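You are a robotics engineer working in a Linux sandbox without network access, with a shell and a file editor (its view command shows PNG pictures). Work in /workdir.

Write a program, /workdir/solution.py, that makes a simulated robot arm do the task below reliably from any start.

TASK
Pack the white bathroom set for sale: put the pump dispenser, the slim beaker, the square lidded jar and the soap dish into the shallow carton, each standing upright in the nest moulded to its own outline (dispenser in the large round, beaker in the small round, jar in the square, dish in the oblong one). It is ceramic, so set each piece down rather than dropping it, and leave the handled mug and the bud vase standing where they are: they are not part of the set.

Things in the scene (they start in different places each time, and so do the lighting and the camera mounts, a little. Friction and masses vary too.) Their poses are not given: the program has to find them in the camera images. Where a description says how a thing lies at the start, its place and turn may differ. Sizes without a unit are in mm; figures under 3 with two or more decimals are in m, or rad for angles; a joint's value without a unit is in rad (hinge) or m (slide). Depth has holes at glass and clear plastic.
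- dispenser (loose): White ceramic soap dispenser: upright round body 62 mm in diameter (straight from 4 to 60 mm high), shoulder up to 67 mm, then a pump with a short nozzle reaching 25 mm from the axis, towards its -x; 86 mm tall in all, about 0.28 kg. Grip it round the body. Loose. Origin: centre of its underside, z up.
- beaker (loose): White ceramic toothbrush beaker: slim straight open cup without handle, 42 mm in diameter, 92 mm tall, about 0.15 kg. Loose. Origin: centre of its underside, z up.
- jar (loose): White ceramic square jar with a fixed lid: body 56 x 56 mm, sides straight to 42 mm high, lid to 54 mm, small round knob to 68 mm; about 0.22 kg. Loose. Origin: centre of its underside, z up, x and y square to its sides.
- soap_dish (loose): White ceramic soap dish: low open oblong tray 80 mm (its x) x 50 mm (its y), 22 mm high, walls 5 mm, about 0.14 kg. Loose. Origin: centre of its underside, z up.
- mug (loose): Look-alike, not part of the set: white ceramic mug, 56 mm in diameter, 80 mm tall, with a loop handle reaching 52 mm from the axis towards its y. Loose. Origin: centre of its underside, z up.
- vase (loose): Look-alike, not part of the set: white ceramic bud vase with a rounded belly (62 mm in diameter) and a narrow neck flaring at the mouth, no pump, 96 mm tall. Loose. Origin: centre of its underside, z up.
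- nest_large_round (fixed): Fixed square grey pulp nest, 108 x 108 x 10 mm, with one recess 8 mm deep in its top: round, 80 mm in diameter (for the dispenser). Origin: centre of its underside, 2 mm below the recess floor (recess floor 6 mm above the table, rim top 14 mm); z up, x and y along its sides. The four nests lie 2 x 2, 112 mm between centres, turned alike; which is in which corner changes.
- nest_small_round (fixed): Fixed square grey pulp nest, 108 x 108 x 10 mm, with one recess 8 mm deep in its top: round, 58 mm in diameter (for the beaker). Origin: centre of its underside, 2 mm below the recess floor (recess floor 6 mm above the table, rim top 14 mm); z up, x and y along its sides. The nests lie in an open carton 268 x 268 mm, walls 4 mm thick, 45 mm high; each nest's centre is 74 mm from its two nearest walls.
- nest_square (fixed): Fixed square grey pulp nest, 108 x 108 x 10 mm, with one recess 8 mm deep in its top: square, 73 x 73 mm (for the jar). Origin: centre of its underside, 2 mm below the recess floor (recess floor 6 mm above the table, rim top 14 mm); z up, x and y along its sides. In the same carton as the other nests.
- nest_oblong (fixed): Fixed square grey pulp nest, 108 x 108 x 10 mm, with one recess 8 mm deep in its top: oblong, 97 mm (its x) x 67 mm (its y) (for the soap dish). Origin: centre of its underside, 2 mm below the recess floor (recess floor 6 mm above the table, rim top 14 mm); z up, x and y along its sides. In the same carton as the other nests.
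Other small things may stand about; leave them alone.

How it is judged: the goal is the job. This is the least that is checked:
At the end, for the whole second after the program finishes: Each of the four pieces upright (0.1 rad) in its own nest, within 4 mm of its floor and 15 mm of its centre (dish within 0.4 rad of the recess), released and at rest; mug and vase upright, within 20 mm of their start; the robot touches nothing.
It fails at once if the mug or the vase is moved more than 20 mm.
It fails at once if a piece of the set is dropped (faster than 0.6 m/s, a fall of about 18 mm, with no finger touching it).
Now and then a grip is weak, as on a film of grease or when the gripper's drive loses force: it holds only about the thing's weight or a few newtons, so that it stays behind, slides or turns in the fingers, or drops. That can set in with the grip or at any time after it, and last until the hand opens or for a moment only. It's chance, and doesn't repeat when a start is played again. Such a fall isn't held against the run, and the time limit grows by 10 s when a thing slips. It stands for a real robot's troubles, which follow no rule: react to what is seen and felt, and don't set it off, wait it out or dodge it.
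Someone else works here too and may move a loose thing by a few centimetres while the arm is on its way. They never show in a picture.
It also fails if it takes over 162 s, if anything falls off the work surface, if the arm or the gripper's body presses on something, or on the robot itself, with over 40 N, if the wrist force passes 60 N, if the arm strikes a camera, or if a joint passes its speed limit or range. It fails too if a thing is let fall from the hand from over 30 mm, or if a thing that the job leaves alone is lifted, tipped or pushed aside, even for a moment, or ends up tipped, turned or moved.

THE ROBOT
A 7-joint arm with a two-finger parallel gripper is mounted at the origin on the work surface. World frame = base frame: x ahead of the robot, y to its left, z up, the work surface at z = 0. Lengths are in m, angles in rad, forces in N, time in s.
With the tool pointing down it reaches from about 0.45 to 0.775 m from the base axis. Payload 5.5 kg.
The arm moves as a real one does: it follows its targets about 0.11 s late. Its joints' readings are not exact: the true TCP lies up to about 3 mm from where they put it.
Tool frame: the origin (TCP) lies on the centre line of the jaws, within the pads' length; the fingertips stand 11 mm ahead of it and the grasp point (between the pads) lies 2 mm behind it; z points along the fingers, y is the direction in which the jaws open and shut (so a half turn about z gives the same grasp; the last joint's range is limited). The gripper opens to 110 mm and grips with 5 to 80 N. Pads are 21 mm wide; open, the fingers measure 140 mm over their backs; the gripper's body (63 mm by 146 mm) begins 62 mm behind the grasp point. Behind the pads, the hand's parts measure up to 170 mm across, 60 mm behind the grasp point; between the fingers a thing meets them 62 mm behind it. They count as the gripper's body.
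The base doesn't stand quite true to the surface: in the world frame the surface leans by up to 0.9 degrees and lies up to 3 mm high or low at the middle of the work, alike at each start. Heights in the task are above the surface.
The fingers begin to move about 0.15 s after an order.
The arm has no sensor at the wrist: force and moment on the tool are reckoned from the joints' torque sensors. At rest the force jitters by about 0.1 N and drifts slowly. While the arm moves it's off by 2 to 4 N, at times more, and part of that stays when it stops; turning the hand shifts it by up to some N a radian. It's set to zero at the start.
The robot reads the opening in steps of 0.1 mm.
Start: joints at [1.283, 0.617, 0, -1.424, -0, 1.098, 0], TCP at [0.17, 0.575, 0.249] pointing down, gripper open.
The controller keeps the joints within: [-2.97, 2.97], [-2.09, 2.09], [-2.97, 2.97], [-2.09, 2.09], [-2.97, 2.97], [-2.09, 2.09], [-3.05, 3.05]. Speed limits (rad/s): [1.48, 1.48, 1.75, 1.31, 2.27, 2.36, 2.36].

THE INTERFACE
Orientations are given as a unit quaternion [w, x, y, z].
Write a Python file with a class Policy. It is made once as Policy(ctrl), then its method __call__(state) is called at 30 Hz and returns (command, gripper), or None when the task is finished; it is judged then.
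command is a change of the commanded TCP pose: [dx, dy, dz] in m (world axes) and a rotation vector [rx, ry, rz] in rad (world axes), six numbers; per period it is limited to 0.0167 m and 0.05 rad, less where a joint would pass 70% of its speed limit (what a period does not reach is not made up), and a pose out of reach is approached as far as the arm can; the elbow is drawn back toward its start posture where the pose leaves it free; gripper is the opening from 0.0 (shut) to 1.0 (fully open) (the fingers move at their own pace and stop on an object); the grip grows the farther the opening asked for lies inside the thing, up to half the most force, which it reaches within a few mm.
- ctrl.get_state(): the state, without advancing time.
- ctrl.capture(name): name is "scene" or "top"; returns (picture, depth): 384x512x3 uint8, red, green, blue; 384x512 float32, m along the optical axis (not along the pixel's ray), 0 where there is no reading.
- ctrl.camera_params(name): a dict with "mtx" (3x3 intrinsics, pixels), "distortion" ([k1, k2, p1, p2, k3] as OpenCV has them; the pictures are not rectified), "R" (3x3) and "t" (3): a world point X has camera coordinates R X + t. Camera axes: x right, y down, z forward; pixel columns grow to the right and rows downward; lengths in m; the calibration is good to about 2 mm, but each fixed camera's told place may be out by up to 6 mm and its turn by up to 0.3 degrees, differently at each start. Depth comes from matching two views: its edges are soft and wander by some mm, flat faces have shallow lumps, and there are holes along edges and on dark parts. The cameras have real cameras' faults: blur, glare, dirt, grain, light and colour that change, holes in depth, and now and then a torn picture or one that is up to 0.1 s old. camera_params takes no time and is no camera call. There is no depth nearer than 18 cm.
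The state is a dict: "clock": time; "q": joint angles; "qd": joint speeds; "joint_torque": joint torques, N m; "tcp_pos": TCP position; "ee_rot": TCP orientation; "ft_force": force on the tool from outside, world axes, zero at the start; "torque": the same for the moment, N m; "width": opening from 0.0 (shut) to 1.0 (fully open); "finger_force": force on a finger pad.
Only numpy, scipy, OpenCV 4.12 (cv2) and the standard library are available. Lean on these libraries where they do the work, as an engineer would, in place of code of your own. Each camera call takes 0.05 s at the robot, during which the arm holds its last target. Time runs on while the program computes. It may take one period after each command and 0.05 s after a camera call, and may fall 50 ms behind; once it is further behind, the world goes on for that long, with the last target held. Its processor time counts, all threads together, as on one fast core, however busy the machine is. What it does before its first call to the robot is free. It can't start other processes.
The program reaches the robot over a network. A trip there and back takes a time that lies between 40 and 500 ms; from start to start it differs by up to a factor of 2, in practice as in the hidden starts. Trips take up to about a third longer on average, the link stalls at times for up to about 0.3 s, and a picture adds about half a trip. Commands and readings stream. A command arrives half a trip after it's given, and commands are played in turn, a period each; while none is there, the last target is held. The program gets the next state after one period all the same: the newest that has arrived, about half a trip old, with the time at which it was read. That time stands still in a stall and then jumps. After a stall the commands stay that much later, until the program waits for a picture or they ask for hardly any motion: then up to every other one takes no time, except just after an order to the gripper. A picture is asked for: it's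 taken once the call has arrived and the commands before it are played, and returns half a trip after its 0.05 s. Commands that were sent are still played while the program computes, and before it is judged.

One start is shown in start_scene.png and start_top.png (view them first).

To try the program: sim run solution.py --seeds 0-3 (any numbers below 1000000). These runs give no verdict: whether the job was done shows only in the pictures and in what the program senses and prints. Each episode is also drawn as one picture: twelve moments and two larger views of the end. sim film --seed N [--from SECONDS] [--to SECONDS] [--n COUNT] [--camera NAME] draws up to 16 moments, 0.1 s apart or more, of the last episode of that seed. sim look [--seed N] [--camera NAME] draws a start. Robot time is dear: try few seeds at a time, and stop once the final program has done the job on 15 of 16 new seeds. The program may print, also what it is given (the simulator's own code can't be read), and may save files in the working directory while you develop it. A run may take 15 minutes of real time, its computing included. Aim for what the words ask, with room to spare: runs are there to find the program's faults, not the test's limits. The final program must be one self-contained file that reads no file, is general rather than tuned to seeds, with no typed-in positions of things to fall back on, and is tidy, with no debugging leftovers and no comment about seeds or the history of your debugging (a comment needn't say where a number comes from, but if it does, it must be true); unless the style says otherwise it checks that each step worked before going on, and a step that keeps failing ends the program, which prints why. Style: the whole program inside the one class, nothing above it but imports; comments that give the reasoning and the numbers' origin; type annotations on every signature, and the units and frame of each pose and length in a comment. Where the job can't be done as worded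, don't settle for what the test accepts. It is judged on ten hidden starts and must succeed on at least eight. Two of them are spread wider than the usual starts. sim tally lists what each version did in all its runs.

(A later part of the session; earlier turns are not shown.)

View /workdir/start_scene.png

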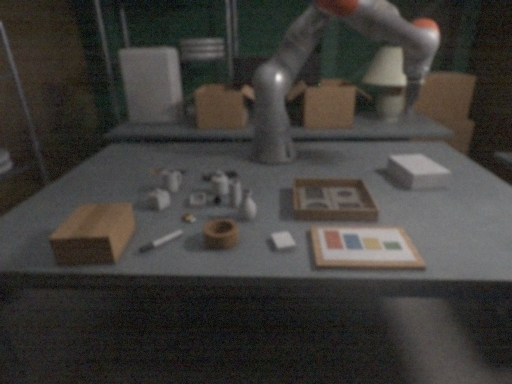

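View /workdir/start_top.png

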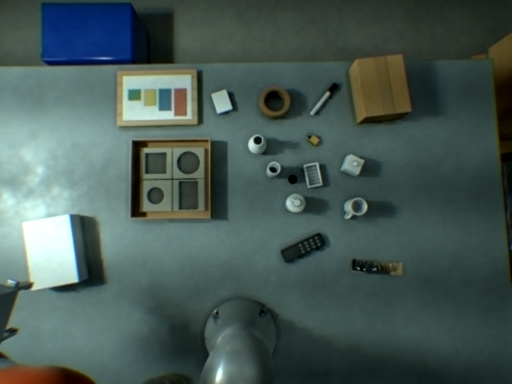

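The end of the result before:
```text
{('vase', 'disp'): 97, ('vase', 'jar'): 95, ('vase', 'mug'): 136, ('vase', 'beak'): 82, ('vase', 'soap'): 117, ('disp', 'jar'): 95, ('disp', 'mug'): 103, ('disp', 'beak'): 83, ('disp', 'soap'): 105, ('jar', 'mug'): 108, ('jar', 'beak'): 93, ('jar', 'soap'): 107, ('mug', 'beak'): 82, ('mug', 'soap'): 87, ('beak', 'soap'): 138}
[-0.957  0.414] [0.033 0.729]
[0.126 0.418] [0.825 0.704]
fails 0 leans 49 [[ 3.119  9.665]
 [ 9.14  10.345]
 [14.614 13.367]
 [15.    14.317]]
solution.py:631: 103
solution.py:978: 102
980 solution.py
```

```bash
cd /workdir; sed -n 1,420p solution.py
```

```bash
cd /workdir; sed -n 420,850p solution.py
```

```text
import itertools
from typing import Any, Generator, NamedTuple, Optional

import cv2
import numpy as np
from scipy import ndimage, optimize
from scipy.spatial.transform import Rotation, Slerp


class Policy:
    """Packs the four pieces of the bathroom set into their nests.

    The job is a generator that yields one command per period. It first shows the hand to the
    top camera to correct that camera's told place. Then, until all four are seen seated: look,
    choose a piece and a grip, check with the scene camera that nothing has been moved, pick,
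    carry, set down by touch, and step aside to look again.

    Only depth is used: white ceramic on a grey table has too little contrast in bright light.

    Units are m, rad, N and s unless a comment says mm. Frames:
      world  the robot's base frame;
      table  world x and y, with z the height above the (slightly leaning) work surface;
      tool   the TCP's frame, z along the fingers and y along the jaws' travel.
    A "pose" of a thing is [x, y, yaw] in the table frame.
    """

    Steps = Generator[np.ndarray, None, Any]  # yields commands: world [dx, dy, dz, rx, ry, rz]

    class Failure(Exception):
        """A step has kept failing; the message says which and why."""

    class Shape(NamedTuple):
        round: bool
        rings: tuple  # outline from the foot to the middle: (half x, half y, z), own frame, mm
        period: float  # yaw after which it looks the same, rad; 0 for any yaw
        misfit: float  # largest share of its depth picture that a true match leaves unexplained

    class Found(NamedTuple):
        model: str  # key of the shape that matched: the thing's name, or that plus LYING
        pose: np.ndarray  # [x, y, yaw], table frame
        base: float  # height of the underside above the table, m
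        misfit: float  # share of the depth picture left unexplained
        pixels: np.ndarray  # flat indices of the top camera's pixels that it covers

    class Grip(NamedTuple):
        tcp: np.ndarray  # TCP position, table frame, m
        yaw: float  # direction of the tool's x axis, world, rad
        lean: float  # of the hand about the jaws' axis, rad
        width: float  # of the piece between the pads, m
        opening: float  # of the jaws, m
        shift: float  # of the TCP from the piece's axis along tool x, m
        merit: float  # free room round the hand, less penalties, m

    # Outer sizes are the task's. Inner floors, walls, the jar's lid and the vase's profile,
    # which it does not give, are estimated from depth pictures; the carton's nests are one slab
    # at about their mean height. Each misfit limit lies between the worst true match and the best
    # false one measured. The order is that of the search: the solid shapes, which match best,
    # claim their pixels before the thin-walled ones are looked for.
    SHAPES = {
        "vase": Shape(True, ((22, 22, 0), (31, 31, 28), (24, 24, 50), (12, 12, 72), (19, 19, 96),
                             (0, 0, 96)), 0.0, 0.2),
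        "dispenser": Shape(True, ((31, 31, 0), (31, 31, 60), (22, 22, 67), (11, 11, 67),
                                  (11, 11, 86), (0, 0, 86)), 0.0, 0.18),
        "jar": Shape(False, ((28, 28, 0), (28, 28, 42), (25, 25, 54), (7, 7, 54), (7, 7, 68),
                             (0, 0, 68)), np.pi / 2, 0.2),
        "mug": Shape(True, ((28, 28, 0), (28, 28, 80), (24, 24, 80), (24, 24, 6), (0, 0, 6)),
                     0.0, 0.5),
        "beaker": Shape(True, ((21, 21, 0), (21, 21, 92), (18, 18, 92), (18, 18, 6), (0, 0, 6)),
                        0.0, 0.47),
        "soap_dish": Shape(False, ((40, 25, 0), (40, 25, 22), (35, 20, 22), (35, 20, 6),
                                   (15, 0, 6)), np.pi, 0.42),
        "carton": Shape(False, ((134, 134, 0), (134, 134, 45), (130, 130, 45), (130, 130, 4),
                                (110, 110, 4), (110, 110, 11), (0, 0, 11)), np.pi / 2, 0.45),
    }
    # The tall pieces may topple when a grip fails. A lying piece's x runs from foot to top, and
    # its origin is on the table, under the point of its axis at which it is gripped.
    LYING, TOPPLES, LYING_MISFIT = " lying", ("beaker", "dispenser", "jar"), 0.25
    # Half sizes of each piece's recess along its own x and y, m (task).
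    RECESS = {"soap_dish": (0.0485, 0.0335), "jar": (0.0365, 0.0365),
              "dispenser": (0.040, 0.040), "beaker": (0.029, 0.029)}
    NEST_PITCH = 0.112  # between nest centres, m (task)
    NEST_FLOOR, NEST_RIM = 0.006, 0.014  # above the table, m (task)
    # TCP above the underside, m. Each puts the pads on straight wall above the centre of mass,
    # so that a loose piece hangs upright. The dish's keeps the fingertips 5 mm over the nest's
    # rim; the others keep the gripper's body above the 96 mm vase.
    GRIP_HEIGHT = {"soap_dish": 0.024, "jar": 0.040, "dispenser": 0.046, "beaker": 0.062}
    OVER_AXIS = 0.003  # TCP above a lying piece's axis, m, to keep the fingertips off the table
    # Height kept under a carried piece, m: more than it can slide before it leaves the pads.
    SLIDE = {"soap_dish": 0.025, "jar": 0.030, "dispenser": 0.030, "beaker": 0.045}

    # The hand, tool frame, m (task).
    STROKE = 0.110  # full opening
    TIP = 0.011  # fingertips ahead of the TCP
    FINGER = 0.015  # thickness of a finger: (140 - 110) / 2
    BODY_BACK = 0.062  # the hand's wide parts begin this far behind the TCP
    BODY_HALF = (0.0315, 0.073)  # the body's half sizes along x and y
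    BODY_FACE = 0.0245  # its broad faces from the centre plane, as measured in depth pictures
    # The arm, m: sizes that reproduce the TCP positions it reports from its joint angles.
    SHOULDER, UPPER_ARM, FOREARM, WRIST_TO_TCP = 0.36, 0.42, 0.40, 0.273
    ELBOW = (0.4, 2.05)  # usable bend, rad: short of the stretched arm and of the 2.09 limit
    WORK_AREA = (0.32, 0.90)  # radii about the base within which things are looked for, m

    PERIOD = 1 / 30  # s
    TIME_LIMIT, SLIP_ALLOWANCE = 162.0, 10.0  # s (task)
    TRAVEL = 0.14  # TCP above the table between jobs, m: fingertips 33 mm over the vase
    FIRM = 25.0  # pad force, N, under which a grip ordered at 40 N counts as weak
    CARRY_SPEED = 0.22  # m/s: slow enough for a piece that slips out to have a chance of standing
    MAX_TRIES = 6  # per piece

    CELL = 0.004  # side of a cell in the height maps, m: a little over one top-camera pixel
    MAP_ORIGIN = np.array([0.1, -0.72])  # table x, y of cell (0, 0), m; the map spans the reach
    MAP_SIZE = (200, 360)  # cells

    def __init__(self, ctrl: Any) -> None:
        # Surface points of every shape, own frame, m. The fine ones are drawn into depth
        # templates, which fattens them by about 0.6 mm, so they are slimmed by as much.
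        self.fine = {n: self._surface(s, 1.2, 0.6) for n, s in self.SHAPES.items()}
        self.coarse = {n: self._surface(s, 3.0, 0.0) for n, s in self.SHAPES.items()}
        self.shapes = dict(self.SHAPES)
        for name in self.TOPPLES:
            shape = self.SHAPES[name]
            self.shapes[name + self.LYING] = shape._replace(period=2 * np.pi,
                                                            misfit=self.LYING_MISFIT)
            for models in (self.fine, self.coarse):
                x, y, z = models[name].T
                models[name + self.LYING] = np.c_[z - self.GRIP_HEIGHT[name], y,
                                                  shape.rings[0][0] / 1000 - x]
        self.ctrl = ctrl
        self.lens = {n: ctrl.camera_params(n) for n in ("top", "scene")}
        self.rays = {n: self._pixel_rays(p) for n, p in self.lens.items()}
        self.eye = {n: -p["R"].T @ p["t"] for n, p in self.lens.items()}  # camera, world, m
        self.plane = {n: np.zeros(3) for n in self.lens}  # table as each sees it: z = [x y 1].p

        self.state = ctrl.get_state()
        self.target = np.array(self.state["tcp_pos"])  # commanded TCP position, world, m
        self.attitude = self._measured_attitude()  # commanded TCP orientation, world
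        self.start_bearing = self._polar(self.target)[0]  # about the base, rad
        self.opening = self.STROKE  # commanded opening, m
        self.holding = False
        self.deadline = self.TIME_LIMIT  # robot clock, s

        self.carton: Optional[Policy.Found] = None
        self.nests: dict[str, np.ndarray] = {}  # pose of each piece's recess
        self.floor = np.zeros(384 * 512)  # per top pixel: height of the empty carton, else 0, m
        self.things: dict[str, Policy.Found] = {}
        self.expected: dict[str, np.ndarray] = {}  # pose at which to look for a thing first
        self.mouth: Optional[float] = None  # which way a lying beaker opens, world yaw, rad
        self.clutter = np.zeros((0, 3))  # points on unnamed things, table frame, m
        self.scene_before = np.zeros((384, 512))  # scene depth at the last look, m
        self.script = self._job()

    def __call__(self, state: dict) -> Optional[tuple[np.ndarray, float]]:
        self.state = state
        try:
            return next(self.script), self.opening / self.STROKE
        except StopIteration:
            return None
        except self.Failure as why:
            print(f"stopped at {state['clock']:.1f} s: {why}")
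            return None

    # ---------------------------------------------------------------- the job

    def _job(self) -> Steps:
        # The arm starts out of the cameras' way, so the first pictures are taken at once and
        # read after the calibration.
        depth = self._photograph()
        yield from self._calibrate()
        tries = dict.fromkeys(self.RECESS, 0)
        vain_looks = 0
        while True:
            self._survey(depth)
            todo = [n for n in self.RECESS if not self._seated(n)]
            if not todo:
                gaps = ", ".join(f"{n} {1000 * self._play(n):.1f}" for n in self.RECESS)
                print(f"all seen seated at {self.state['clock']:.1f} s; mm to the recess: {gaps}")
                return
            if self.state["clock"] > self.deadline - 12:  # the least that a transfer takes
                raise self.Failure(f"no time left for {', '.join(todo)}")
            plans = {n: self._plan(n) for n in todo
                     if n in self.things and tries[n] < self.MAX_TRIES}
            plans = {n: p for n, p in plans.items() if p is not None}
            if plans:
                name = self._choose_piece({n: p[0] for n, p in plans.items()})
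                tries[name] += 1
                vain_looks = 0
                trouble = yield from self._transfer(name, *plans[name])
                if trouble:
                    print(f"{name}: {trouble}; looking again")
            else:
                vain_looks += 1
                if vain_looks == 3:
                    raise self.Failure("; ".join(self._hindrance(n, tries[n]) for n in todo))
            yield from self._step_aside()
            depth = self._photograph()

    def _hindrance(self, name: str, tries: int) -> str:
        """Why nothing more can be done for a piece."""
        if self.carton is None:
            return f"no carton is seen for the {name}"
        if name not in self.things:
            return f"the {name} is not seen standing or lying anywhere"
        if tries >= self.MAX_TRIES:
            return f"the {name} is not seated after {tries} tries"
        return f"the {name} or its nest is out of reach or blocked"

    def _transfer(self, name: str, pick: Grip, place: Grip) -> Steps:
        """Moves one piece to its nest. Returns what went wrong, or None."""
        route, bottom = self._choose_route(name, pick, place)
        xy, down = pick.tcp[:2], self._pointing_down(pick.yaw, pick.lean)
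        self.opening = pick.opening
        yield from self._move(self._world(xy, self.TRAVEL), down)
        # Contact is too stiff and the link too slow to stop a fast descent by force, so it is
        # cleared by sight: at travel height, just over the piece, and before the jaws close.
        found = self.things[name]
        just_over = found.base + self._top(found.model) + self.TIP + 0.015
        for level in (self.TRAVEL, min(just_over, self.TRAVEL), pick.tcp[2]):
            yield from self._move(self._world(xy, level), down, 0.12)
            if self._scene_changed():
                return "something was moved"
        if not (yield from self._close(pick.width)):
            yield from self._release(pick.opening)
            return "the jaws did not close firmly on it"

        level = bottom + self.GRIP_HEIGHT[name]  # TCP above the table while carrying, m
        turned = self._pointing_down(place.yaw, place.lean)
        trouble = None  # a reason to put the piece back
        held = yield from self._move(self._world(xy, level), down, 0.15)
        if held and self.state["finger_force"] < self.FIRM:
            trouble = "the grip went weak"
        elif held:
            held = yield from self._carry(route, level, turned)
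            if held and name == "beaker" and self._lying(name) and self._upside_down():
                trouble, self.mouth = "it was upside down", found.pose[2] + np.pi
                held = yield from self._carry(route[::-1], level, down)
        held = held and (yield from self._set_down(name, pick if trouble else place))
        yield from self._release(place.opening)
        if not held:
            self.deadline += self.SLIP_ALLOWANCE
            return "it slipped from the fingers"
        if trouble:
            return f"{trouble}, so it was put back"
        self.expected[name] = self.nests[name]
        return None

    def _carry(self, route: np.ndarray, level: float, attitude: Rotation) -> Steps:
        """Takes the TCP along `route` (table x, y, m) at `level` (m above the table), turning
        to `attitude` (world). Returns False if the piece is lost."""
        path = self._world(route, level)
        return ((yield from self._follow(path, attitude, self.CARRY_SPEED))
                and (yield from self._move(path[-1], attitude)))

    def _close(self, width: float) -> Steps:
        """Grips a piece `width` (m) across firmly. Returns whether that worked."""
        # The jaws close at 60 mm/s so as not to knock it, to 2.5 mm inside it: the full 40 N.
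        while self.opening > width - 0.0025:
            self.opening = max(self.opening - 0.06 * self.PERIOD, width - 0.0025)
            yield np.zeros(6)
        until = self.state["clock"] + 1.2  # covers the link's longest trip and the fingers' lag
        while self.state["finger_force"] < self.FIRM and self.state["clock"] < until:
            yield np.zeros(6)
        yield from self._wait(0.15)
        self.holding = (self.state["finger_force"] > self.FIRM
                        and abs(self.state["width"] * self.STROKE - width) < 0.005)
        return self.holding

    def _ease(self) -> Steps:
        """Eases the grip to about 14 N before the piece meets the nest.

        Contact builds some 45 N per mm and news of it is up to 0.5 s late. With the pads'
        friction of about 1, the eased piece slides at 28 N instead, half the wrist's limit,
        yet is still held by ten times its weight."""
        # A grip that has gone weak keeps what force it has, up to 20 N.
        force = self.state["finger_force"]
        wanted = 14.0 if force > self.FIRM else float(np.clip(force, 14.0, 20.0))
        # Measured: the force grows by 40 N per mm ordered inside the piece, and the pads, which
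        # spring back as it falls, are pressed in by 0.3 mm at 40 N.
        self.opening = (self.state["width"] * self.STROKE - wanted / 40e3
                        + 0.0003 * max(force - wanted, 0.0) / 40)
        for _ in range(4):
            until = self.state["clock"] + 0.9
            while self.state["clock"] < until:
                if self.state["finger_force"] < wanted + 5:
                    return
                yield np.zeros(6)
            self.opening += (self.state["finger_force"] - wanted) / 40e3
        raise self.Failure("the grip does not ease")

    def _lost(self) -> bool:
        """Whether the held piece has left the fingers: they feel nothing and have closed up."""
        return (self.holding and self.state["finger_force"] < 0.3
                and self.state["width"] * self.STROKE < self.opening + 0.0002)

    def _release(self, opening: float) -> Steps:
        """Opens the jaws to `opening` (m) and waits until they are seen there."""
        self.holding = False
        self.opening = opening
        until = self.state["clock"] + 3.0
        while self.state["width"] * self.STROKE < opening - 0.002:
            if self.state["clock"] > until:
                raise self.Failure("the jaws do not open")
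            yield np.zeros(6)

    def _set_down(self, name: str, place: Grip) -> Steps:
        """Lowers the held piece at `place` until it is borne. Returns False if it is lost first."""
        seated = self._world(place.tcp[:2], place.tcp[2])  # TCP, piece on the floor, world, m
        # First only so far that a piece which has slid in the pads still hangs free.
        clear = min(self.target[2] - seated[2], self.NEST_RIM - self.NEST_FLOOR + self.SLIDE[name])
        if not (yield from self._move(seated + [0, 0, clear], self.attitude, 0.15)):
            return False
        yield from self._ease()
        # The force reading has an offset of several N that changes with each move, but is
        # steady to 0.5 N in a slow straight descent; so only rises are used, a large one first.
        hanging = self.state["ft_force"][2]
        if not (yield from self._move(seated + [0, 0, 0.004], self.attitude, 0.06, settle=False)):
            return False
        until = self.state["clock"] + 1.2
        while self.state["tcp_pos"][2] > self.target[2] + 0.0005 and self.state["clock"] < until:
            yield np.zeros(6)
        unloaded = self.state["ft_force"][2]
        if unloaded < hanging + 10:
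            # A piece in a weak grip lands unfelt, so the search ends 6 mm below the floor.
            while self.target[2] > seated[2] - 0.006 and self.state["ft_force"][2] < unloaded + 3:
                yield self._command(self.target - [0, 0, 0.003 * self.PERIOD], self.attitude)
        return True

    def _step_aside(self) -> Steps:
        """Rises, then swings to the left until the arm hides nothing from the top camera."""
        above = np.maximum(self._world(self.target[:2], self.TRAVEL), self.target)
        yield from self._move(above, self.attitude, 0.25, settle=False)
        seen = [f.pose for f in self.things.values()] + list(self.nests.values())
        # Seen from the top camera, the raised arm is displaced outwards, so 0.25 rad is enough.
        bearing = max((self._polar(p)[0] + 0.25 for p in seen), default=self.start_bearing)
        spot = np.array([0.6 * np.cos(bearing), 0.6 * np.sin(bearing), 0.24])  # world, m
        yield from self._move(spot, self._pointing_down(bearing + np.pi))

    # ---------------------------------------------------------------- calibration

    def _calibrate(self) -> Steps:
        """Corrects the top camera's place, whose told errors (6 mm and 0.3 degrees at 1.2 m)
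        can exceed a nest's 8 mm of play, by showing it the hand.

        Pointing down the hand is hidden by the arm, so it is tipped by 60 degrees over the middle
        of the work, twice, with the jaws' travel along two different table directions. It is
        tipped sideways, since tipping it forward would pass the wrist's singular pose."""
        self.opening = 0.066
        rows, offsets = [], []
        # TCP (world, m; the fingers clear the vase by 60 mm) and the fingers' heading (rad).
        for spot, heading in (([0.66, 0.15, 0.17], -0.65), ([0.56, 0.0, 0.17], -1.9)):
            attitude = self._pointing_down(heading, 1.05)
            yield from self._move(np.array(spot), attitude)
            for _ in range(3):
                seen = self._see_hand(self._depth("top", 3))
                if seen is not None:
                    break
            else:
                raise self.Failure("the top camera does not show the hand where it should be")
            rows += seen[0]
            offsets += seen[1]
        self.eye["top"] -= np.linalg.lstsq(np.array(rows), np.array(offsets), rcond=None)[0]

    def _see_hand(self, depth: np.ndarray) -> Optional[tuple[list, list]]:
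        """Two world directions, and how far (m) the hand appears displaced along each."""
        axes = self._measured_attitude().as_matrix()
        eye = (self.eye["top"] - self.state["tcp_pos"]) @ axes  # tool frame, m
        rays = self.rays["top"].reshape(-1, 3) @ axes
        points = eye + rays * depth.reshape(-1, 1)  # tool frame, m
        up = np.sign(eye[0])
        # The body's broad face gives the displacement along tool x.
        face = (np.abs(points - [up * self.BODY_FACE, 0, -0.1]) < [0.02, 0.05, 0.02]).all(axis=1)
        # The fingers' outlines, traced to the hand's centre plane, give that along tool y: soft
        # edges widen each finger evenly and so leave its middle where it is.
        cut = eye - rays * (eye[0] / rays[:, :1])
        solid = (np.abs(points[:, 0]) < 0.05) & (np.abs(cut[:, 2] + 0.018) < 0.018)
        middle = (self.opening + self.FINGER) / 2
        fingers = [cut[solid & (np.abs(cut[:, 1] - s * middle) < 0.028), 1] for s in (-1, 1)]
        if face.sum() < 100 or min(len(f) for f in fingers) < 25:
            return None
        left, right = (f.mean() for f in fingers)
        if abs(right - left - 2 * middle) > 0.006:
            return None
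        across = np.array([-eye[1] / eye[0], 1.0, 0.0])  # tool y, square to the line of sight
        return ([axes[:, 0], axes @ across],
                [np.median(points[face, 0]) - up * self.BODY_FACE, (left + right) / 2])

    # ---------------------------------------------------------------- seeing

    @staticmethod
    def _pixel_rays(lens: dict) -> np.ndarray:
        """Per pixel, the world vector that leads 1 m along the optical axis."""
        pixels = np.dstack(np.meshgrid(np.arange(512.0), np.arange(384.0))).reshape(-1, 1, 2)
        ideal = cv2.undistortPoints(pixels, lens["mtx"], lens["distortion"]).reshape(384, 512, 2)
        return np.dstack([ideal, np.ones((384, 512))]) @ lens["R"]

    def _depth(self, camera: str, count: int) -> np.ndarray:
        """Median depth (m) of `count` pictures, against grain and torn frames; NaN in holes."""
        stack = np.array([self.ctrl.capture(camera)[1] for _ in range(count)])
        valid = (stack > 0).sum(axis=0, keepdims=True)
        stack = np.sort(np.where(stack > 0, stack, np.nan), axis=0)  # NaN sorts last
        middle = np.concatenate([(valid - 1) // 2, valid // 2]).clip(0)
        return np.take_along_axis(stack, middle, axis=0).mean(axis=0)

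    def _photograph(self) -> np.ndarray:
        """Returns the top camera's depth (m). The scene camera's is taken first and kept, so
        that any move which the top pictures miss still shows as a change."""
        self.scene_before = self._depth("scene", 3)
        return self._depth("top", 4)

    def _cloud(self, camera: str, depth: np.ndarray) -> np.ndarray:
        """The point that each pixel shows, table frame, m."""
        points = self.eye[camera] + self.rays[camera] * depth[..., None]
        points[..., 2] -= points[..., :2] @ self.plane[camera][:2] + self.plane[camera][2]
        return points

    def _fit_table(self, camera: str, depth: np.ndarray) -> None:
        points = (self.eye[camera] + self.rays[camera] * depth[..., None])[::2, ::2].reshape(-1, 3)
        points = points[self._in_work_area(points) & (np.abs(points[:, 2]) < 0.03)]
        design = np.c_[points[:, :2], np.ones(len(points))]
        keep = np.ones(len(points), bool)
        for band in (0.010, 0.006, 0.004, 0.004, 0.004):  # narrows to twice the depth's grain, m
```

```text
        for band in (0.010, 0.006, 0.004, 0.004, 0.004):  # narrows to twice the depth's grain, m
            self.plane[camera] = np.linalg.lstsq(design[keep], points[keep, 2], rcond=None)[0]
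            keep = np.abs(design @ self.plane[camera] - points[:, 2]) < band

    def _in_work_area(self, points: np.ndarray) -> np.ndarray:
        """Which points (table frame, m) lie ahead of the robot, in or near its reach."""
        radius = np.hypot(points[..., 0], points[..., 1])
        return (points[..., 0] > 0.2) & (radius > self.WORK_AREA[0]) & (radius < self.WORK_AREA[1])

    def _survey(self, depth: np.ndarray) -> None:
        """Finds every thing in the top camera's `depth` (m); what is left over is clutter."""
        if self.carton is None:
            self._fit_table("top", depth)
            self._fit_table("scene", self.scene_before)
        cloud = self._cloud("top", depth).reshape(-1, 3)
        cloud[~self._in_work_area(cloud) | (cloud[:, 2] > 0.13)] = np.nan  # above: the arm
        if self.carton is None:
            self._find_nests(cloud)
        if self.carton is None:
            return
        # Things that are where they were go first, so that a search cannot take their pixels.
        self.things = {}
        names = [n for n in self.SHAPES if n != "carton"]
        searches = ([(n, n, pose) for n, pose in self.expected.items()]
                    + [(n, n, None) for n in names]
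                    + [(n, n + self.LYING, None) for n in self.TOPPLES])
        for name, model, near in searches:
            found = None if name in self.things else self._find(model, cloud, near)
            if found is not None:
                self.things[name] = found
                self.expected[name] = found.pose
                cloud[found.pixels] = np.nan
        if "beaker" in self.things and self._lying("beaker"):
            # From above its two ends look alike. Until it has been seen in the hand, the mouth
            # is taken to point away from the base, as the hand then reaches it more easily.
            found = self.things["beaker"]
            mouth = self._polar(found.pose)[0] if self.mouth is None else self.mouth
            if np.cos(found.pose[2] - mouth) < 0:
                pose = self._end_for_end(found.model, found.pose)
                self.things["beaker"] = found._replace(pose=pose)
        raised = cloud[:, 2] - self.floor > 0.007
        raised = ndimage.binary_opening(raised.reshape(384, 512), np.ones((2, 2))).ravel()
        self.clutter = cloud[raised] * [1, 1, 1.15]  # soft depth makes small things look low

    def _find(self, name: str, cloud: np.ndarray, near: Optional[np.ndarray]) -> Optional[Found]:
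        """The best match of a shape in `cloud` (table frame, m): at pose `near`, or anywhere."""
        starts = self._candidates(name, cloud) if near is None else [near]
        if name.endswith(self.LYING):  # only the close fit can tell the foot from the top
            starts += [self._end_for_end(name, pose) for pose in starts]
        fits = [self._fit(name, cloud, pose) for pose in starts]
        fits = [f for f in fits if f is not None and f.misfit < self.shapes[name].misfit]
        return fits[int(np.argmin([f.misfit for f in fits]))] if fits else None

    def _end_for_end(self, name: str, pose: np.ndarray) -> np.ndarray:
        """The pose of a lying shape that covers the same place as `pose`, the other way round."""
        ends = self.coarse[name][:, 0].min() + self.coarse[name][:, 0].max()
        return pose + np.r_[self._turn(pose[2]) @ [ends, 0], np.pi]

    def _candidates(self, name: str, cloud: np.ndarray) -> list[np.ndarray]:
        """Rough poses at which a map of the heights looks most like the shape."""
        standing = np.c_[cloud[:, :2], cloud[:, 2] - self.floor]
        standing = standing[standing[:, 2] > 0.005]
        half = int(self._radius(name) / self.CELL) + 4
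        heights = self._rasterise(standing, self.MAP_ORIGIN, self.CELL, self.MAP_SIZE)
        heights = np.pad(ndimage.gaussian_filter(heights, 0.5), half)
        # Yaws so close that the outline moves by under three cells from one to the next.
        yaws = np.arange(0, self.shapes[name].period + 1e-6, 3 * self.CELL / self._radius(name))
        costs = []
        for yaw in yaws:
            template = self._rasterise(self._posed(self.coarse[name], [0, 0, yaw]),
                                       -half * self.CELL, self.CELL, (2 * half + 1,) * 2)
            mask = ndimage.binary_dilation(template > 0, iterations=2).astype(np.float32)
            template = ndimage.gaussian_filter(template, 1.0)
            costs.append(cv2.matchTemplate(heights, template, cv2.TM_SQDIFF, mask=mask)
                         / (template ** 2 * mask).sum())
        best, which = np.min(costs, axis=0), np.argmin(costs, axis=0)
        dips = np.argwhere((best == ndimage.minimum_filter(best, 9)) & (best < 0.8))
        dips = dips[np.argsort(best[tuple(dips.T)])[:1 if name == "carton" else 3]]
        return [np.r_[self.MAP_ORIGIN + d * self.CELL, yaws[which[tuple(d)]]] for d in dips]

    def _fit(self, name: str, cloud: np.ndarray, start: np.ndarray) -> Optional[Found]:
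        """Refines pose `start` by drawing the shape as the top camera would see it, soft edges
        included, and sliding that picture over the measured heights."""
        fine, blur = 0.0016, 2.0  # template cell, m; depth's blur in cells (about one pixel)
        level = 0.7 * self._top(name)  # height of the plane in which the two are compared, m
        lever = self._radius(name) / fine  # makes a turn comparable with a shift in cells
        half = int(lever + 0.045 / fine)  # with room for the perspective lean of a tall shape
        near = np.flatnonzero((np.abs(cloud[:, :2] - start[:2]) < half * fine + 0.03).all(axis=1))
        traced = self._trace(cloud[near], level)[:, :2]
        pose = np.array(start, float)
        for _ in range(3):
            # On the table the underside is at 0; in the carton it is on a floor or on a rim.
            inside = self._over_carton(pose[:2])
            low, high = (0.001, self.NEST_RIM + 0.004) if inside else (-0.003, 0.003)
            model = self._posed(self.fine[name], pose) + [0, 0, self.NEST_FLOOR * inside + 1e-6]
            drawn = self._rasterise(self._trace(model, level), pose[:2] - half * fine, fine,
                                    (2 * half + 1,) * 2)
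            cover = ndimage.gaussian_filter((drawn > 0).astype(float), blur)
            heights = ndimage.gaussian_filter(drawn.astype(float), blur)
            heights -= cover * self.NEST_FLOOR * inside
            cells = (traced - pose[:2]) / fine
            covered = ndimage.map_coordinates(cover, cells.T + half, order=1)
            use = covered > 0.004
            pixels, cells = near[use], cells[use]
            # A pixel spans about four cells; half of the shape has to be in sight.
            if covered.sum() < 0.5 * cover.sum() / 4:
                return None

            def residual(change: np.ndarray) -> np.ndarray:
                """Height errors, mm, for a shift and a turn (cells) and an underside (mm)."""
                turn = change[2] / lever if self.shapes[name].period else 0.0
                at = ((cells - change[:2]) @ self._turn(turn)).T + half
                share = ndimage.map_coordinates(cover, at, order=1)
                predicted = (ndimage.map_coordinates(heights, at, order=1)
                             + share * change[3] / 1000 + (1 - share) * self.floor[pixels])
                return (predicted - cloud[pixels, 2]) * 1000

            fit = optimize.least_squares(
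                residual, [0, 0, 0, 500 * (low + high)], loss="soft_l1", f_scale=4.0, ftol=1e-3,
                bounds=([-8, -8, -8, 1000 * low], [8, 8, 8, 1000 * high]), method="dogbox")
            pose += np.r_[fit.x[:2] * fine, fit.x[2] / lever]
            if np.abs(fit.x[:3]).max() < 1.5:
                break
        size = np.abs(fit.fun + 1000 * (cloud[pixels, 2] - self.floor[pixels])).mean()
        misfit = np.abs(fit.fun).mean() / size
        return self.Found(name, pose, fit.x[3] / 1000 * inside, misfit, pixels)

    def _trace(self, points: np.ndarray, level: float) -> np.ndarray:
        """Moves the x and y of `points` (table frame, m) along the top camera's lines of sight
        to height `level` (m). Their z is kept."""
        eye = self.eye["top"] - [0, 0, self._world(self.eye["top"][:2], 0.0)[2]]
        scale = (eye[2] - level) / (eye[2] - points[:, 2:])
        return np.c_[eye[:2] + (points[:, :2] - eye[:2]) * scale, points[:, 2]]

    def _find_nests(self, cloud: np.ndarray) -> None:
        """Finds the carton by its walls, then which recess is in which corner."""
        carton = self._find("carton", cloud, None)
        if carton is None:
            return
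        points = cloud[carton.pixels]
        corners = [self._turn(carton.pose[2]) @ c * self.NEST_PITCH / 2 + carton.pose[:2]
                   for c in ((1, 1), (1, -1), (-1, -1), (-1, 1))]
        layouts = []
        for yaw in (carton.pose[2], carton.pose[2] + np.pi / 2):  # the oblong may lie either way
            cost = np.zeros((4, 4))
            for (i, name), (j, centre) in itertools.product(enumerate(self.RECESS),
                                                            enumerate(corners)):
                local = (points[:, :2] - centre) @ self._turn(yaw)
                on_nest = (np.abs(local) < 0.052).all(axis=1)
                rim = np.clip(0.5 - self._inset(name, local[on_nest]) / 0.008, 0, 1)  # soft edge
                cost[i, j] = np.var(points[on_nest, 2] - rim * (self.NEST_RIM - self.NEST_FLOOR))
            rows, columns = optimize.linear_sum_assignment(cost)
            layouts.append((cost[rows, columns].sum(), yaw, list(columns)))
        _, yaw, columns = min(layouts)
        self.nests = {n: np.r_[corners[j], yaw] for n, j in zip(self.RECESS, columns)}
        self.carton = carton
        # A piece that stands close outside a wall must not become part of the carton's picture.
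        local = (points[:, :2] - carton.pose[:2]) @ self._turn(carton.pose[2])
        own = (np.abs(local) < 0.142).all(axis=1)
        self.floor[carton.pixels[own]] = points[own, 2]

    def _over_carton(self, xy: np.ndarray) -> bool:
        """Whether table `xy` (m) is within the carton's walls."""
        if self.carton is None:
            return False
        local = (xy - self.carton.pose[:2]) @ self._turn(self.carton.pose[2])
        return bool((np.abs(local) < 0.130).all())

    def _inset(self, name: str, local: np.ndarray) -> np.ndarray:
        """How far (m) points (x, y in the nest's frame, m) lie inside a piece's recess."""
        if self.SHAPES[name].round:
            return self.RECESS[name][0] - np.linalg.norm(local, axis=1)
        return (self.RECESS[name] - np.abs(local)).min(axis=1)

    def _play(self, name: str) -> float:
        """Least gap (m) between a found piece and the wall of its recess; negative outside."""
        outline = self._posed(self.coarse[name], self.things[name].pose)[:, :2]
        nest = self.nests[name]
        return float(self._inset(name, (outline - nest[:2]) @ self._turn(nest[2])).min())

    def _seated(self, name: str) -> bool:
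        """A piece whose outline clears the recess by the fit's 1.5 mm can only be on its floor."""
        return name in self.things and not self._lying(name) and self._play(name) > 0.0015

    def _lying(self, name: str) -> bool:
        """Whether a found piece lies on its side."""
        return self.things[name].model != name

    def _upside_down(self) -> bool:
        """Whether the beaker, held on end in the leaning hand, shows the top camera its base."""
        cloud = self._cloud("top", self._depth("top", 3)).reshape(-1, 3)
        end = (self.target[2] - self._world(self.target[:2], 0.0)[2]
               + self._top("beaker") - self.GRIP_HEIGHT["beaker"])  # above the table, m
        middle = np.linalg.norm(self._trace(cloud, end)[:, :2] - self.target[:2], axis=1) < 0.011
        # A base is level with the end; through a mouth the view goes some 50 mm deeper.
        return bool(middle.any() and abs(np.median(cloud[middle, 2]) - end) < 0.012)

    def _scene_changed(self) -> bool:
        """Whether the scene camera, which sees under the hand, shows a thing moved since the
        last look. Two pictures must agree, so that a torn one raises no alarm."""
        before = self._cloud("scene", self.scene_before)
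        # Edges jitter by a pixel, so each depth is compared with the range among its neighbours.
        square = np.ones((3, 3), np.uint8)
        nearest = cv2.erode(np.nan_to_num(self.scene_before, nan=0.0), square)
        farthest = cv2.dilate(np.nan_to_num(self.scene_before, nan=9.0), square)
        was_thing = self._in_work_area(before) & (before[..., 2] > 0.008) & ~self._arm_mask(before)
        for _ in range(2):
            depth = self._depth("scene", 1)
            now = self._cloud("scene", depth)
            is_thing = (self._in_work_area(now) & (now[..., 2] > 0.008) & ~self._arm_mask(now)
                        & ~self._hand_mask())
            changed = (was_thing & (depth > farthest + 0.015)) | (is_thing & (depth < nearest - 0.015))
            if ndimage.binary_opening(changed, np.ones((2, 2))).sum() < 8:
                return False
        return True

    def _arm_mask(self, cloud: np.ndarray) -> np.ndarray:
        """Pixels of `cloud` (table frame, m) on or beside what is taller than any piece."""
        tall = (cloud[..., 2] > 0.115) & (cloud[..., 0] > 0.1)
        return cv2.dilate(tall.astype(np.uint8), np.ones((9, 9), np.uint8)) > 0

    def _hand_mask(self) -> np.ndarray:
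        """The scene camera's pixels that the hand may cover, its calibration error included."""
        jaws = self.opening / 2 + self.FINGER
        boxes = (((-0.02, 0.02), (-jaws, jaws), (-self.BODY_BACK, self.TIP)),
                 ((-0.035, 0.035), (-0.085, 0.085), (-0.14, -self.BODY_BACK)),
                 ((-0.055, 0.055), (-0.055, 0.055), (-0.22, -0.135)))  # tool frame, m
        lens, mask = self.lens["scene"], np.zeros((384, 512), np.uint8)
        for box in boxes:
            corners = self.attitude.apply(list(itertools.product(*box))) + self.target
            pixels = cv2.projectPoints(corners, cv2.Rodrigues(lens["R"])[0], lens["t"],
                                       lens["mtx"], lens["distortion"])[0]
            cv2.fillConvexPoly(mask, cv2.convexHull(np.rint(pixels).astype(np.int32)), 1)
        return cv2.dilate(mask, np.ones((11, 11), np.uint8)) > 0

    # ---------------------------------------------------------------- planning

    def _obstacles(self, but: str, loose_only: bool = False) -> np.ndarray:
        """Height map (m above the table) of everything except the piece `but`; or only of the
        ceramics that are still standing about."""
        parts = [self._posed(self.coarse[f.model], f.pose) + [0, 0, f.base]
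                 for n, f in self.things.items()
                 if n != but and not (loose_only and self._over_carton(f.pose[:2]))]
        if not loose_only:
            carton = self._posed(self.coarse["carton"], self.carton.pose)
            carton[:, 2] = carton[:, 2].clip(self.NEST_RIM - 1e-4)
            parts += [carton, self.clutter]
        return self._rasterise(np.vstack(parts + [np.zeros((0, 3))]), self.MAP_ORIGIN, self.CELL,
                               self.MAP_SIZE)

    def _tops_near(self, but: str, xy: np.ndarray) -> np.ndarray:
        """Top points (table frame, m) of the obstacles that a hand at `xy` (m) could touch."""
        heights = self._obstacles(but)
        tops = np.c_[np.argwhere(heights > 0) * self.CELL + self.MAP_ORIGIN, heights[heights > 0]]
        return tops[np.linalg.norm(tops[:, :2] - xy, axis=1) < (0.33 if self._lying(but) else 0.14)]

    def _room(self, tops: np.ndarray, grip: Grip) -> float:
        """Least distance (m) from `tops` (table frame, m) to the hand coming straight down into
        `grip`. More than 15 mm counts as 15; a grip out of the arm's reach has -1."""
        down = self._pointing_down(grip.yaw, grip.lean)
        bend = self._elbow(self._wrists(np.array([grip.tcp, [*grip.tcp[:2], self.TRAVEL]]), down))
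        if bend.min() < self.ELBOW[0] or bend.max() > self.ELBOW[1]:
            return -1.0
        local = (tops[:, :2] - grip.tcp[:2]) @ self._turn(grip.yaw)
        jaws = grip.opening / 2 + self.FINGER
        # The finger carriages reach 30 mm beyond the pads, (170 - 110) / 2, so may pass the body.
        body = (self.BODY_HALF[0], max(self.BODY_HALF[1], grip.opening / 2 + 0.03))
        # Cross-sections of the pads, finger roots, body, flange and wrist: how far behind the TCP
        # each is and its half sizes, m (those the task omits are estimated from pictures).
        # Upright, the first of each part stands for all of it.
        sections = [(-self.TIP, 0.012, jaws), (0.02, 0.018, jaws), (self.BODY_BACK, *body)]
        if grip.lean:
            sections += [(0.005, 0.012, jaws), (0.04, 0.018, jaws), (0.1, *body), (0.135, *body),
                         (0.135, 0.05, 0.05), (0.19, 0.05, 0.05), (self.WRIST_TO_TCP, 0.11, 0.09)]
        sine, cosine, room = np.sin(grip.lean), np.cos(grip.lean), 0.015
        for back, half_x, half_y in sections:
            gaps = np.c_[np.abs(local + [back * sine, 0]) - [half_x * cosine, half_y],
                         grip.tcp[2] + back * cosine - half_x * abs(sine) - tops[:, 2]]
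            room = np.linalg.norm(gaps.clip(0), axis=1).min(initial=room)
        return float(room)

    def _plan(self, name: str) -> Optional[tuple[Grip, Grip]]:
        """How to pick a piece and how to place it, or None if no way leaves 3 mm of room."""
        # The hand leans only if it must: to reach farther in or out, or to get past a neighbour.
        # A lying piece is taken with the hand leaning one way and set down with it leaning the
        # other, a quarter turn in all.
        upright = ((0.0,), (0.15, -0.15), (0.3, -0.3))
        for leans in ((np.pi / 4,), (0.65, 0.95), (0.5,)) if self._lying(name) else upright:
            picks = [g for lean in leans for g in self._picks(name, lean)]
            for index in np.argsort([-g.merit for g in picks]):
                place = self._placing(name, picks[index])
                if place is not None:
                    return picks[index], place
        return None

    def _picks(self, name: str, lean: float) -> list[Grip]:
        """The usable grips on a piece with the hand leaning by `lean` (rad)."""
        found, shape = self.things[name], self.SHAPES[name]
        tops = self._tops_near(name, found.pose[:2])
        straight = self._polar(found.pose)[0] + np.pi  # yaw with the last joint at 0
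        half_x, half_y = np.array(shape.rings[0][:2]) / 1000
        height = self.GRIP_HEIGHT[name]
        # Ways to grip: the tool's yaw, the piece's width between the pads, and the TCP's shift.
        if self._lying(name):
            ways, height = [(found.pose[2], 2 * half_y, 0.0)], half_x + self.OVER_AXIS
        elif shape.round:
            ways = [(straight + a, 2 * half_x, 0.0) for a in np.arange(12) * np.pi / 12]
        else:
            # An oblong piece can also be taken off-centre, which moves the hand off a neighbour.
            slack = half_x - half_y
            ways = [(found.pose[2], 2 * half_y, s) for s in {0.0, slack, -slack}]
            ways.append((found.pose[2] + np.pi / 2, 2 * half_x, 0.0))
        picks = []
        for (way, width, shift), margin in itertools.product(ways, (0.012, 0.009, 0.006)):
            twist = self._wrap(way - straight, np.pi)
            yaw = straight + twist
            tcp = np.r_[found.pose[:2] + self._turn(yaw) @ [shift, 0], found.base + height]
            # On a lying piece the fingers point to its foot, whichever way round tool x is.
            sense = -np.sign(np.cos(yaw - way)) if self._lying(name) else 1.0
            grip = self.Grip(tcp, yaw, sense * lean, width, width + 2 * margin, shift, 0.0)
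            room = self._room(tops, grip)
            # Room beside the piece matters as much as room outside the fingers; after that a
            # centred grip across the narrow way with little twist of the wrist is preferred.
            merit = (min(room, margin) + 0.3 * room - 0.2 * abs(shift)
                     - 0.05 * (width - 2 * half_y) - 0.0005 * abs(twist))
            if room > 0.003:
                picks.append(grip._replace(merit=merit))
        return picks

    def _placing(self, name: str, pick: Grip) -> Optional[Grip]:
        """The hand's place with the piece, held as in `pick`, in the middle of its recess."""
        nest, period = self.nests[name], self.SHAPES[name].period or np.pi / 12
        tops = self._tops_near(name, nest[:2])
        tops = tops[tops[:, 2] > self.NEST_RIM]
        if (self._inset(name, (tops[:, :2] - nest[:2]) @ self._turn(nest[2])) > 0.006).sum() > 4:
            return None  # something else has fallen into the recess and has to go first
        # Joint 7's angle (but for its sign) at the pick, and the yaw it gives at the nest.
        wrist = self._wrap(pick.yaw - self._polar(pick.tcp)[0] - np.pi, 2 * np.pi)
        carried = self._polar(nest)[0] + np.pi + wrist
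        aligned = pick.yaw + nest[2] - self.things[name].pose[2]
        lean, shift = pick.lean, pick.shift
        if self._lying(name):
            # What was up now points back along the fingers. Righted pieces are measured to sit
            # some 2 mm farther out than the grip height alone would put them.
            lean, shift = lean - np.sign(lean) * np.pi / 2, np.sign(lean) * (self.OVER_AXIS + 0.002)
        best = None
        for yaw in aligned + np.arange(0, 2 * np.pi - 1e-6, period):
            twist = self._wrap(yaw - carried, 2 * np.pi)
            tcp = np.r_[nest[:2] + self._turn(yaw) @ [shift, 0],
                        self.NEST_FLOOR + self.GRIP_HEIGHT[name]]
            # The jaws part only 6 mm a side here, to stay clear of the walls and neighbours.
            place = pick._replace(tcp=tcp, yaw=yaw, lean=lean, opening=pick.width + 0.012)
            room = self._room(tops, place)
            # Fingers that point outwards bring the wrist near its singular pose.
            outwards = max(0.0, np.sin(lean) * np.cos(yaw - self._polar(nest)[0]))
            merit = room - 0.001 * abs(twist) - 0.01 * outwards
            if (room > 0.003 and abs(wrist + twist) < 2.6  # joint 7 ends at 3.05 rad
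                    and (best is None or merit > best.merit)):
                best = place._replace(merit=merit)
        return best

    def _choose_piece(self, picks: dict[str, Grip]) -> str:
        """A lying piece goes first, while the carton has room for the leaning hand. Next is a
        piece with room round it, since that frees its neighbours; among those, the nearest to
        the carton, since that clears the others' way."""
        return max((self._lying(n), min(g.merit, 0.012) - 0.02 * abs(g.lean)
                    - 0.003 * np.linalg.norm(g.tcp[:2] - self.carton.pose[:2]), n)
                   for n, g in picks.items())[2]

    def _choose_route(self, name: str, pick: Grip, place: Grip) -> tuple[np.ndarray, float]:
        """Table x, y (m) of the way to the nest, and the height (m) of the piece's underside.

        Ceramic is carried low and round tall things rather than over them, so that it falls
        little and on nothing if the grip fails."""
        # 15 mm is left beside things, and 35 beside the ceramics, which someone may move.
        heights = np.maximum(self._widen(self._obstacles(name), 0.015),
                             self._widen(self._obstacles(name, loose_only=True), 0.035))
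        # Height that the underside needs at each place for the piece and for the fingers.
        below = self._widen(heights, self._radius(name) + abs(pick.shift))
        needed = np.maximum(below, self._widen(heights, pick.width / 2 + self.FINGER)
                            - (self.GRIP_HEIGHT[name] - self.TIP))
        if self._lying(name):  # it swings round on the way, so it goes over everything
            needed[:] = self.NEST_FLOOR + self._top("vase")
        # Curves in bearing and radius about the base, which keeps them within reach.
        a, b = self._polar(pick.tcp), self._polar(place.tcp)
        inner, outer = min(a[1], b[1], 0.45) - 1e-6, max(a[1], b[1], 0.76) + 1e-6
        s = np.linspace(0, 1, 60)[:, None]
        options = []
        for share, bulge in itertools.product((0.0, 0.25, 0.5, 0.75), np.linspace(-0.4, 0.4, 17)):
            control = a + share * (b - a) + [0, bulge]
            bearing, radius = ((1 - s) ** 2 * a + 2 * s * (1 - s) * control + s ** 2 * b).T
            if radius.min() < inner or radius.max() > outer:
                continue
            route = radius[:, None] * np.c_[np.cos(bearing), np.sin(bearing)]
            cells = tuple(np.rint((route - self.MAP_ORIGIN) / self.CELL).astype(int)
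                          .clip(0, np.array(self.MAP_SIZE) - 1).T)
            steps = np.linalg.norm(np.gradient(route, axis=0), axis=1)
            bottom = max(needed[cells].max(), self.things[name].base) + self.SLIDE[name]
            # A metre over a thing of the vase's height counts as four over the bare table.
            cost = steps @ (1 + 30 * below[cells]) + 3 * bottom
            options.append((cost, len(options), route, bottom))
        return min(options)[2:]

    def _widen(self, heights: np.ndarray, radius: float) -> np.ndarray:
        """A height map (m) with everything in it grown sideways by `radius` (m)."""
        size = 2 * round(radius / self.CELL) + 1
        return cv2.dilate(heights, cv2.getStructuringElement(cv2.MORPH_ELLIPSE, (size, size)))

    # ---------------------------------------------------------------- moving

    def _command(self, position: np.ndarray, attitude: Rotation) -> np.ndarray:
        """The command that takes the target to `position` (world, m) and `attitude` (world)."""
        command = np.r_[position - self.target, (attitude * self.attitude.inv()).as_rotvec()]
        self.target, self.attitude = np.array(position), attitude
        return command

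    def _wait(self, seconds: float) -> Steps:
        """Holds still for `seconds` of the robot's clock, which stands still in a stall."""
        until = self.state["clock"] + seconds
        while self.state["clock"] < until:
            yield np.zeros(6)

    def _follow(self, path: np.ndarray, attitude: Rotation, speed: float) -> Steps:
        """Streams the way along `path` (world, m) at `speed` (m/s), turning to `attitude`
        (world). Returns False, having stopped, if a held piece is lost."""
        # The turn is taken relative to the arm's bearing, so the last joint goes the short way.
        first = Rotation.from_euler("z", -self._polar(path[0])[0]) * self.attitude
        last = Rotation.from_euler("z", -self._polar(path[-1])[0]) * attitude
        turn = (last * first.inv()).as_rotvec()
        bearings = self._polar(path)[:, 0]
        attitudes = (Rotation.from_euler("z", bearings[:, None])
```

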